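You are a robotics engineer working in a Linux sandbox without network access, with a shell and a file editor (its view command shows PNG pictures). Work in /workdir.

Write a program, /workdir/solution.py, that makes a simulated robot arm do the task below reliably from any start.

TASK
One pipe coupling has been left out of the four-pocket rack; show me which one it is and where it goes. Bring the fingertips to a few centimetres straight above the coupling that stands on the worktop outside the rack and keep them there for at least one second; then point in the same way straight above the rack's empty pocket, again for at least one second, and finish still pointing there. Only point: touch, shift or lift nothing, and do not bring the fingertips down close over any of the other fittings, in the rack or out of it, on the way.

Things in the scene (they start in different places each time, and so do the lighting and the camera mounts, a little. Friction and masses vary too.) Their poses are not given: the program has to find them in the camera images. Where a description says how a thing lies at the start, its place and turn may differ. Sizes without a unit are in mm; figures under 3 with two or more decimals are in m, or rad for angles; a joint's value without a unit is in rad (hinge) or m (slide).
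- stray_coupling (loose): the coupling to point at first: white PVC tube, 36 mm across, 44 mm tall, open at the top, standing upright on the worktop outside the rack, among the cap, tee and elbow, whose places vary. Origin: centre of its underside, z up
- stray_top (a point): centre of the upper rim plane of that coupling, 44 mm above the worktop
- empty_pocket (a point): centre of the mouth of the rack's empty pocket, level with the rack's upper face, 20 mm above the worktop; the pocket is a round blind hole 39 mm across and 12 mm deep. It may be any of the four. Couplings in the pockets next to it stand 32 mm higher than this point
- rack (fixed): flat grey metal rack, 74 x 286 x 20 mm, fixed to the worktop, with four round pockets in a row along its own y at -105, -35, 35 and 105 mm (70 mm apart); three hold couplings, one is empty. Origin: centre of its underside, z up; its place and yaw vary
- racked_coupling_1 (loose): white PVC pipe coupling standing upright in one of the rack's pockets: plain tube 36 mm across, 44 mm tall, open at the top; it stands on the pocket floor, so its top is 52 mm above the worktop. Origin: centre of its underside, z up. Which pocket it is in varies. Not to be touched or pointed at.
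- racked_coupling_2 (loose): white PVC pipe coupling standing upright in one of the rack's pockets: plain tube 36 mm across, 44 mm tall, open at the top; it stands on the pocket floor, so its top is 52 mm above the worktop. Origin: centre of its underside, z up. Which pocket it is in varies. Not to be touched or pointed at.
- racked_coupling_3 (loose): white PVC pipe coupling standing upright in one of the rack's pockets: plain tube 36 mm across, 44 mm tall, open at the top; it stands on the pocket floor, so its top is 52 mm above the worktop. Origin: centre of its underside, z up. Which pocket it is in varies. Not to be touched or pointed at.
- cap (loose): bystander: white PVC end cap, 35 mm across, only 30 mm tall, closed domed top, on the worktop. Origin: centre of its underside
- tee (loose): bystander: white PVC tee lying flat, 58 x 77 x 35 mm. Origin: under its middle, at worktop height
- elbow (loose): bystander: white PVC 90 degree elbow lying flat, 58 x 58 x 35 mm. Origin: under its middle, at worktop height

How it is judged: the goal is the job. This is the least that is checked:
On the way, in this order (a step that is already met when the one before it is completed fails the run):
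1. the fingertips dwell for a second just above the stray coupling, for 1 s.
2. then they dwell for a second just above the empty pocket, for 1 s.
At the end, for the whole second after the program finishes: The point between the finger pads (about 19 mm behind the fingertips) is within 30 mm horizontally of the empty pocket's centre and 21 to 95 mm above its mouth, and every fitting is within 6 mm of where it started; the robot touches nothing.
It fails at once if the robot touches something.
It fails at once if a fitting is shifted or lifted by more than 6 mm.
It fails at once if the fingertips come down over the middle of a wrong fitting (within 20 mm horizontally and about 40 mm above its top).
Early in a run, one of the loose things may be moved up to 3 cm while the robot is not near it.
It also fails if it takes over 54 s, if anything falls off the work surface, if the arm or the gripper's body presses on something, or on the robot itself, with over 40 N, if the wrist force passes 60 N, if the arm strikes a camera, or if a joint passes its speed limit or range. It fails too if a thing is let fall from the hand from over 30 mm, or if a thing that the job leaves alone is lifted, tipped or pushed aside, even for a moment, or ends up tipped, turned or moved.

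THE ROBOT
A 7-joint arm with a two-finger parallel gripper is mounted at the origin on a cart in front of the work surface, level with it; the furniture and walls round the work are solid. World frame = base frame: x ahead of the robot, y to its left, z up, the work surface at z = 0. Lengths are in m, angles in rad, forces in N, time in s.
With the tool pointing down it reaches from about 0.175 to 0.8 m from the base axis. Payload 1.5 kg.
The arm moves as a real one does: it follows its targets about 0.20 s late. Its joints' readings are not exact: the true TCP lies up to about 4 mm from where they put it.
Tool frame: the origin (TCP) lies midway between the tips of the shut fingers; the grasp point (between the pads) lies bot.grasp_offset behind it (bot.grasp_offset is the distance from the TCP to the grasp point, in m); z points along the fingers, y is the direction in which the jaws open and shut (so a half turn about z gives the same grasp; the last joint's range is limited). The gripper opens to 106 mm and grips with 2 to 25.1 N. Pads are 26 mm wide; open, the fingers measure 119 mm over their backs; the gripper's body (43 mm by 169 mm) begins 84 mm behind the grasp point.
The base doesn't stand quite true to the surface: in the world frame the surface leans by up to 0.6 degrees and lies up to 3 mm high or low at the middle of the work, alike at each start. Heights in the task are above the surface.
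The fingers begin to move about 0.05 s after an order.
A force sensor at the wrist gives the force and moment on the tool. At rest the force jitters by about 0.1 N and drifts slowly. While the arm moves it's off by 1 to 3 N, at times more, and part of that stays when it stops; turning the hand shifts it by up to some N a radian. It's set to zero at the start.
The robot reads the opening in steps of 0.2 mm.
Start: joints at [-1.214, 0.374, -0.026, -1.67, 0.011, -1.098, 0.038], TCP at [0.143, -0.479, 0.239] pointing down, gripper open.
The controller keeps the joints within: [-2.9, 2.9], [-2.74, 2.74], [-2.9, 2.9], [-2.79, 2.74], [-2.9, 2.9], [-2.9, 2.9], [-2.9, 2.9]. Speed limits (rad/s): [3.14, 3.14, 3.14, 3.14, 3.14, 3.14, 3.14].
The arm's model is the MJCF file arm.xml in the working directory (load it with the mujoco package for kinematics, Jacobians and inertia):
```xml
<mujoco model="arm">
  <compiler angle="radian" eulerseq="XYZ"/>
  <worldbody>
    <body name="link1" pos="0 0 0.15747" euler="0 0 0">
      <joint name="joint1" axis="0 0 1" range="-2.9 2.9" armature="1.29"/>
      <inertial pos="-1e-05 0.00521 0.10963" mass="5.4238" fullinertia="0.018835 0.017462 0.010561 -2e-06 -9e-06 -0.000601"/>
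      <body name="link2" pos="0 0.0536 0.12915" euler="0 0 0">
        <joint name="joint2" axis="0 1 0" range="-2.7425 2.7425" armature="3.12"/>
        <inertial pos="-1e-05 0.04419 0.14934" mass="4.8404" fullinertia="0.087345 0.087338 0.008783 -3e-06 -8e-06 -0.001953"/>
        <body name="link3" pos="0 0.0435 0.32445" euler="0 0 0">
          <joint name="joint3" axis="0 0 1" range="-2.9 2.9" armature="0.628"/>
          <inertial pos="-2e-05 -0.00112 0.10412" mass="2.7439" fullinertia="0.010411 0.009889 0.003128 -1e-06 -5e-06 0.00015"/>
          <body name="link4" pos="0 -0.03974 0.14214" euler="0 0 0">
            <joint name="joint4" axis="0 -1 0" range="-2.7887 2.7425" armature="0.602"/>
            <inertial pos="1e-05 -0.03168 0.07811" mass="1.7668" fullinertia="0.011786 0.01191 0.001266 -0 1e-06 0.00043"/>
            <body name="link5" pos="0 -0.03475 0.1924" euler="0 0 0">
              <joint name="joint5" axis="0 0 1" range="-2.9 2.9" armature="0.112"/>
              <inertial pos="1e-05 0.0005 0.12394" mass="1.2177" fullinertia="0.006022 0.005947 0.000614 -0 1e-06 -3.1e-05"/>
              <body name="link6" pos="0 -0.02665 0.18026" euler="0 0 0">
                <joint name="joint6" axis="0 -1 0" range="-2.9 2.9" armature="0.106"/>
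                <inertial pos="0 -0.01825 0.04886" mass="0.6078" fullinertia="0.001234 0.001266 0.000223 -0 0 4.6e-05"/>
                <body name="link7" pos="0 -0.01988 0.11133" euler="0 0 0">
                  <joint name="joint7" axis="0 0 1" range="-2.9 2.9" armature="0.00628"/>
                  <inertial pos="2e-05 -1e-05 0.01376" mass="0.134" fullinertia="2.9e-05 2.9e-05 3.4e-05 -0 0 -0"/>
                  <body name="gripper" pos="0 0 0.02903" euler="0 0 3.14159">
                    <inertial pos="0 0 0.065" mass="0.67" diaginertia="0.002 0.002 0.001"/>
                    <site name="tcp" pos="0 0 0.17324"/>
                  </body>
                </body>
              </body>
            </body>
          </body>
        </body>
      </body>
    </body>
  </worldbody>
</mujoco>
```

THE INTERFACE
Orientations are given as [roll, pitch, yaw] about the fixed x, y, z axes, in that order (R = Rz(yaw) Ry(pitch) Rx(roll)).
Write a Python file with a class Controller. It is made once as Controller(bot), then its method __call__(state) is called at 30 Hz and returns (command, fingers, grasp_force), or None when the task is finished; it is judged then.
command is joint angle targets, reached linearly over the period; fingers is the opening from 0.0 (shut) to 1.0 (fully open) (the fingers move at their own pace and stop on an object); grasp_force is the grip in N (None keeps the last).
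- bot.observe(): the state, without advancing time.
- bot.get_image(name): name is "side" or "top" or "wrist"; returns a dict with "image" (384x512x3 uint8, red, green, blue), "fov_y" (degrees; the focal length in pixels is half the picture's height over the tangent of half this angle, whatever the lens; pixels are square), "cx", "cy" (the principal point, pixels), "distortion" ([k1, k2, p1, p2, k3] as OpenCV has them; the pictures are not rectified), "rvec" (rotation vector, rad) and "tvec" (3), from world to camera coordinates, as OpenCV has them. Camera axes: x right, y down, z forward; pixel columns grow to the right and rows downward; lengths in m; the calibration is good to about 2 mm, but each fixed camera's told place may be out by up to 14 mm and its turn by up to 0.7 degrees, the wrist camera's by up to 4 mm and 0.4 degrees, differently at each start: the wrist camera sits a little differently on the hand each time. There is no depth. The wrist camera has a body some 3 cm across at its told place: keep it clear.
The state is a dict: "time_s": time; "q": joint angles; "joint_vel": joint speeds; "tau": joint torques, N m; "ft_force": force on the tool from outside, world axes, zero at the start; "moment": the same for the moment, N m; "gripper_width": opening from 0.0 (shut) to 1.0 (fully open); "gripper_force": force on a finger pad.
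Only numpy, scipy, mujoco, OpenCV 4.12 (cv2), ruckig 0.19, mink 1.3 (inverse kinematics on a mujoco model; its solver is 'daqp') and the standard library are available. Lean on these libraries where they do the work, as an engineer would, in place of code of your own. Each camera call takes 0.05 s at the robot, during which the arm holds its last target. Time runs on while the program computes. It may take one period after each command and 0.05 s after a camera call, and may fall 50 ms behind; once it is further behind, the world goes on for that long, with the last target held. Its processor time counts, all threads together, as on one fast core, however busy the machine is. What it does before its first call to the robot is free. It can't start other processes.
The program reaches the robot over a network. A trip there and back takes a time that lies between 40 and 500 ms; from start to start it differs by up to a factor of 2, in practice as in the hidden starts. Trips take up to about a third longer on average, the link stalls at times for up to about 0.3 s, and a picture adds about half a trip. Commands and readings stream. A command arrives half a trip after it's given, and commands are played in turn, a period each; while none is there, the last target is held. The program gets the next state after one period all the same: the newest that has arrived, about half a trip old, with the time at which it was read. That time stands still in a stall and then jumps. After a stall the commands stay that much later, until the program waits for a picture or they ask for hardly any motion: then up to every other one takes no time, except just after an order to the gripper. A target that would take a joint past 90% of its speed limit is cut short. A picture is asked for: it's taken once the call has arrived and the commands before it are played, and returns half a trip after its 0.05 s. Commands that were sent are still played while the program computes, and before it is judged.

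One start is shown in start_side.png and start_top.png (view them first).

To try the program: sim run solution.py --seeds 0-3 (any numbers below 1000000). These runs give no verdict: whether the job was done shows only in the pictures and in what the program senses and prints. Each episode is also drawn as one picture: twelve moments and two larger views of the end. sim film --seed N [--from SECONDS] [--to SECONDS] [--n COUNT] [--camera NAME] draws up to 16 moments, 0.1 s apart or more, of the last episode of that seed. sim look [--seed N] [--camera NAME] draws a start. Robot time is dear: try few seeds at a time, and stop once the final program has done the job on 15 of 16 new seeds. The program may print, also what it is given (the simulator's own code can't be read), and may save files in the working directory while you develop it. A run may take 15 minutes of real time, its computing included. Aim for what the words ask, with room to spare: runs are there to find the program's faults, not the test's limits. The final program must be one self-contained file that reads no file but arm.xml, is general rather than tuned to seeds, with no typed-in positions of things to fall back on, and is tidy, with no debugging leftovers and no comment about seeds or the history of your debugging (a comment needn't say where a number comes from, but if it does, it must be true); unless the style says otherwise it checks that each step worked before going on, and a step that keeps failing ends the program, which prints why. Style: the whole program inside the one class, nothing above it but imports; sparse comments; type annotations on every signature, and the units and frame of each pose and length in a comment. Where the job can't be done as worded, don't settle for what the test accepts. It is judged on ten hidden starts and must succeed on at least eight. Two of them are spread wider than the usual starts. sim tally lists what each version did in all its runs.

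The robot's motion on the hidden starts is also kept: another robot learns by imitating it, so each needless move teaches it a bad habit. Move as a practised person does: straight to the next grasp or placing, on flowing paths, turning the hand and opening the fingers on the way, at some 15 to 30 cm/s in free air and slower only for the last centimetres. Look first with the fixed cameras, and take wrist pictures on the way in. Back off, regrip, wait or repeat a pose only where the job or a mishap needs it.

```bash
cd /workdir; ls -la; cat arm.xml | head -5; sim --help
```

View /workdir/start_side.png

View /workdir/start_top.png

```text
total 628
drwxr-xr-x  3 agent agent   4096 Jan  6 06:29 .
drwxr-xr-x 23 root  root    4096 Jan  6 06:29 ..
-rw-r--r--  1 agent agent   2411 Jan  1  1970 arm.xml
drwxr-xr-x  2 agent agent   4096 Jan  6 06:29 pics
-rw-r--r--  1 agent agent 302928 Jan  1  1970 start_side.png
-rw-r--r--  1 agent agent 322799 Jan  1  1970 start_top.png
<mujoco model="arm">
  <compiler angle="radian" eulerseq="XYZ"/>
  <worldbody>
    <body name="link1" pos="0 0 0.15747" euler="0 0 0">
      <joint name="joint1" axis="0 0 1" range="-2.9 2.9" armature="1.29"/>
usage: sim [-h] {run,look,film,tally} ...

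positional arguments:
  {run,look,film,tally}

options:
  -h, --help            show this help message and exit
```

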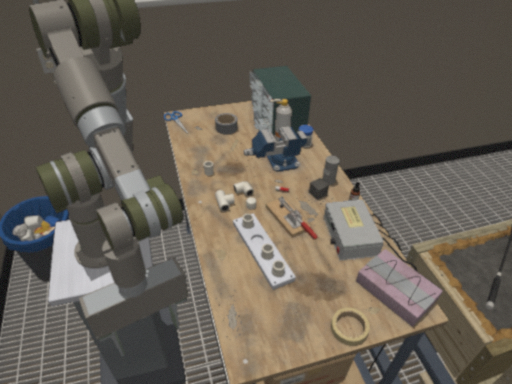

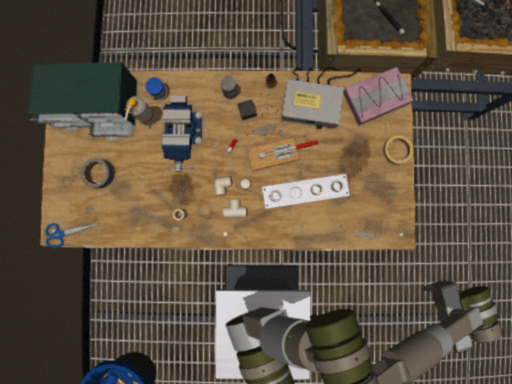

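```bash
cd /workdir; sim run --help; sim look --help; sim film --help; ls pics; for s in 0 1 2; do sim look --seed $s; done; sim look --seed 0 --camera wrist; ls pics; nproc; python -c "import matplotlib; print('mpl')"; python -c "import torch"
```

```text
usage: sim run [-h] [--seeds SEEDS] [--film] program

positional arguments:
  program

options:
  -h, --help     show this help message and exit
  --seeds SEEDS
  --film
usage: sim look [-h] [--seed SEED] [--camera CAMERA]

options:
  -h, --help       show this help message and exit
  --seed SEED
  --camera CAMERA
usage: sim film [-h] [--seed SEED] [--from START] [--to STOP] [--n N]
                [--camera CAMERA]

options:
  -h, --help       show this help message and exit
  --seed SEED
  --from START
  --to STOP
  --n N
  --camera CAMERA
picture: /workdir/pics/look_1.png
picture: /workdir/pics/look_2.png
picture: /workdir/pics/look_3.png
picture: /workdir/pics/look_4.png
look_1.png
look_2.png
look_3.png
look_4.png
4
Traceback (most recent call last):
  File "<string>", line 1, in <module>
    import matplotlib; print('mpl')
    ^^^^^^^^^^^^^^^^^
ModuleNotFoundError: No module named 'matplotlib'
Traceback (most recent call last):
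  File "<string>", line 1, in <module>
    import torch
ModuleNotFoundError: No module named 'torch'
```

View /workdir/pics/look_1.png

View /workdir/pics/look_2.png

View /workdir/pics/look_3.png

View /workdir/pics/look_4.png

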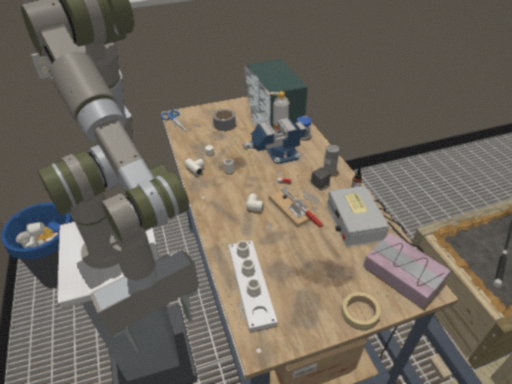

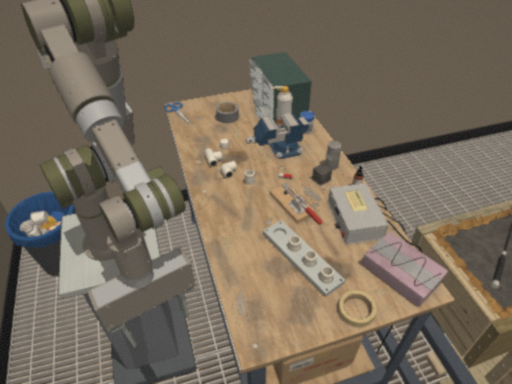

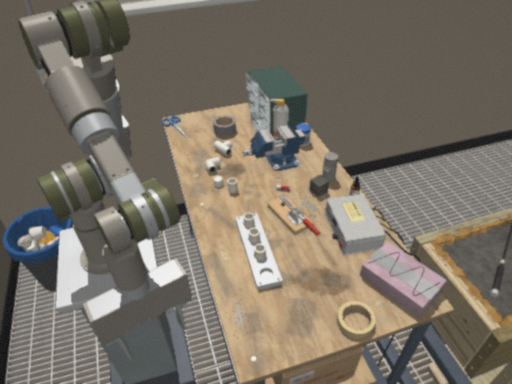

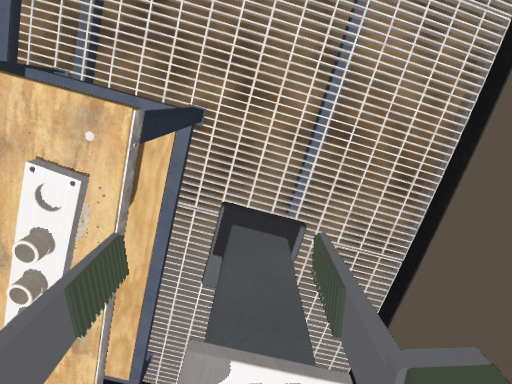

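```bash
cd /workdir; mkdir -p data; cat > capture.py <<'E'
import pickle, time, os, numpy as np
class Controller:
    def __init__(s, bot):
        s.bot=bot
    def __call__(s, st):
        out={'st':st,'go':s.bot.grasp_offset}
        for n in ('top','side','wrist'):
            out[n]=s.bot.get_image(n); print(n, s.bot.observe()['time_s'])
        k=len(os.listdir('/workdir/data'))
        pickle.dump(out,open('/workdir/data/c_%d_%d.pkl'%(time.time()*1000,os.getpid()),'wb'))
        print({n:{k:np.round(v,4).tolist() for k,v in out[n].items() if k!='image'} for n in ('top','side','wrist')}, st, out['go'])
        return None
E
time sim run capture.py --seeds 0-3; ls data
```

```text
seed 0: ran (1.95 s)
  peaks (forces smoothed over 0.04 s; joint_speed as a share of its limit): {'wrist_N': 0.08, 'joint_speed': 0.0}
  printed:
    top 0.1667
    side 0.375
    wrist 0.6
    {'top': {'fov_y': 48.1277, 'cx': 257.2535, 'cy': 186.4257, 'distortion': [-0.1281, 0.0, 0.0, 0.0, 0.0], 'rvec': [2.1803, -2.1865, 0.0905], 'tvec': [0.0412, 0.5216, 1.416]}, 'side': {'fov_y': 51.6143, 'cx': 256.0456, 'cy': 195.2977, 'distortion': [-0.0777, 0.0, 0.0, 0.0, 0.0], 'rvec': [2.2794, -0.3937, 0.1301], 'tvec': [-0.4591, 0.1662, 1.2263]}, 'wrist': {'fov_y': 65.4661, 'cx': 255.1048, 'cy': 192.1636, 'distortion': [-0.0406, 0.0, 0.0, 0.0, 0.0], 'rvec': [-0.4429, 3.0349, 0.4572], 'tvec': [-0.0207, 0.4391, 0.5442]}} {'time_s': 0.0, 'q': array([-1.21376775,  0.37381594, -0.02528849, -1.66968472,  0.01268683,
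           -1.09865966,  0.03783124]), 'joint_vel': array([-5.47964844e-03, -1.61003544e-03, -4.82044478e-03,  9.29944239e-05,
            4.11114332e-04,  5.62806691e-03,  3.90018488e-04]), 'tau': array([ 2.04780878e-01, -2.60547122e+01, -1.51745884e+00,  1.05722241e+01,
           -6.38644438e-01,  5.10200272e-02,  1.78966764e-02]), 'ft_force': array([0., 0., 0.]), 'moment': array([-0.00284897, -0.00184282, -0.00428531]), 'gripper_force': 0.0, 'gripper_width': 1.0002642007926021} 0.0115
seed 1: ran (1.93 s)
  peaks (forces smoothed over 0.04 s; joint_speed as a share of its limit): {'wrist_N': 0.08, 'joint_speed': 0.0}
  printed:
    top 0.1583
    side 0.3667
    wrist 0.5833
    {'top': {'fov_y': 48.1277, 'cx': 257.2535, 'cy': 186.4257, 'distortion': [-0.1281, 0.0, 0.0, 0.0, 0.0], 'rvec': [2.1738, -2.2153, 0.0653], 'tvec': [0.0419, 0.4783, 1.4172]}, 'side': {'fov_y': 51.6143, 'cx': 256.0456, 'cy': 195.2977, 'distortion': [-0.0777, 0.0, 0.0, 0.0, 0.0], 'rvec': [2.3187, -0.3725, 0.1321], 'tvec': [-0.4743, 0.1371, 1.2426]}, 'wrist': {'fov_y': 65.4661, 'cx': 255.1048, 'cy': 192.1636, 'distortion': [-0.0406, 0.0, 0.0, 0.0, 0.0], 'rvec': [-0.4429, 3.0349, 0.4572], 'tvec': [-0.0207, 0.4391, 0.5442]}} {'time_s': 0.0, 'q': array([-1.21374955,  0.37383262, -0.02531387, -1.66970284,  0.01269197,
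           -1.09861152,  0.03779526]), 'joint_vel': array([-0.00496395, -0.00030034,  0.00190789,  0.00314386,  0.0008538 ,
            0.00295117,  0.00140037]), 'tau': array([ 2.07372149e-01, -2.60354307e+01, -1.50818951e+00,  1.05951766e+01,
           -6.21468706e-01,  5.84254809e-02,  1.75947797e-02]), 'ft_force': array([0., 0., 0.]), 'moment': array([ 0.00422879, -0.00967527,  0.00286253]), 'gripper_force': 0.0, 'gripper_width': 1.0002642007926021} 0.0115
seed 2: ran (2.02 s)
  peaks (forces smoothed over 0.04 s; joint_speed as a share of its limit): {'wrist_N': 0.08, 'joint_speed': 0.0}
  printed:
    top 0.175
    side 0.425
    wrist 0.6583
    {'top': {'fov_y': 48.1277, 'cx': 257.2535, 'cy': 186.4257, 'distortion': [-0.1281, 0.0, 0.0, 0.0, 0.0], 'rvec': [2.1455, -2.2127, 0.084], 'tvec': [0.0451, 0.5081, 1.4435]}, 'side': {'fov_y': 51.6143, 'cx': 256.0456, 'cy': 195.2977, 'distortion': [-0.0777, 0.0, 0.0, 0.0, 0.0], 'rvec': [2.2712, -0.367, 0.1412], 'tvec': [-0.4832, 0.1958, 1.2299]}, 'wrist': {'fov_y': 65.4661, 'cx': 255.1048, 'cy': 192.1636, 'distortion': [-0.0406, 0.0, 0.0, 0.0, 0.0], 'rvec': [-0.4427, 3.0349, 0.4572], 'tvec': [-0.0208, 0.4391, 0.5442]}} {'time_s': 0.0, 'q': array([-1.21372506,  0.37383325, -0.02530216, -1.66968642,  0.01267217,
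           -1.09859692,  0.03780739]), 'joint_vel': array([ 0.00024535,  0.00110674,  0.00021367, -0.00247802,  0.00041845,
            0.00115173,  0.00031024]), 'tau': array([ 2.04433032e-01, -2.60531289e+01, -1.53700726e+00,  1.05720138e+01,
           -6.33362060e-01,  5.23286363e-02, -2.95933358e-03]), 'ft_force': array([0., 0., 0.]), 'moment': array([ 0.001065  ,  0.0055562 , -0.00302611]), 'gripper_force': 0.0, 'gripper_width': 1.0002642007926021} 0.0115
seed 3: ran (2.09 s)
  peaks (forces smoothed over 0.04 s; joint_speed as a share of its limit): {'wrist_N': 0.08, 'joint_speed': 0.0}
  printed:
    top 0.2
    side 0.4583
    wrist 0.725
    {'top': {'fov_y': 48.1277, 'cx': 257.2535, 'cy': 186.4257, 'distortion': [-0.1281, 0.0, 0.0, 0.0, 0.0], 'rvec': [2.1786, -2.2049, 0.0747], 'tvec': [0.0252, 0.4984, 1.4443]}, 'side': {'fov_y': 51.6143, 'cx': 256.0456, 'cy': 195.2977, 'distortion': [-0.0777, 0.0, 0.0, 0.0, 0.0], 'rvec': [2.3013, -0.341, 0.1741], 'tvec': [-0.4848, 0.1449, 1.2296]}, 'wrist': {'fov_y': 65.4661, 'cx': 255.1048, 'cy': 192.1636, 'distortion': [-0.0406, 0.0, 0.0, 0.0, 0.0], 'rvec': [-0.4428, 3.0349, 0.4572], 'tvec': [-0.0207, 0.4391, 0.5442]}} {'time_s': 0.0, 'q': array([-1.21374271,  0.37382997, -0.02532034, -1.66968849,  0.01271647,
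           -1.09862111,  0.03781313]), 'joint_vel': array([-0.00159549,  0.00180276, -0.00259572, -0.00165691, -0.00129013,
           -0.00187151, -0.00014966]), 'tau': array([ 2.24008799e-01, -2.60448951e+01, -1.52694059e+00,  1.05544049e+01,
           -6.33863344e-01,  6.35201131e-02,  2.16189149e-02]), 'ft_force': array([0., 0., 0.]), 'moment': array([-0.00281444, -0.00391258, -0.00598302]), 'gripper_force': 0.0, 'gripper_width': 1.0002642007926021} 0.0115
4 run
c_1799217069992_970.pkl
c_1799217070086_973.pkl
c_1799217070403_976.pkl
c_1799217072722_975.pkl

real	0m11.403s
user	0m0.038s
sys	0m0.023s
```

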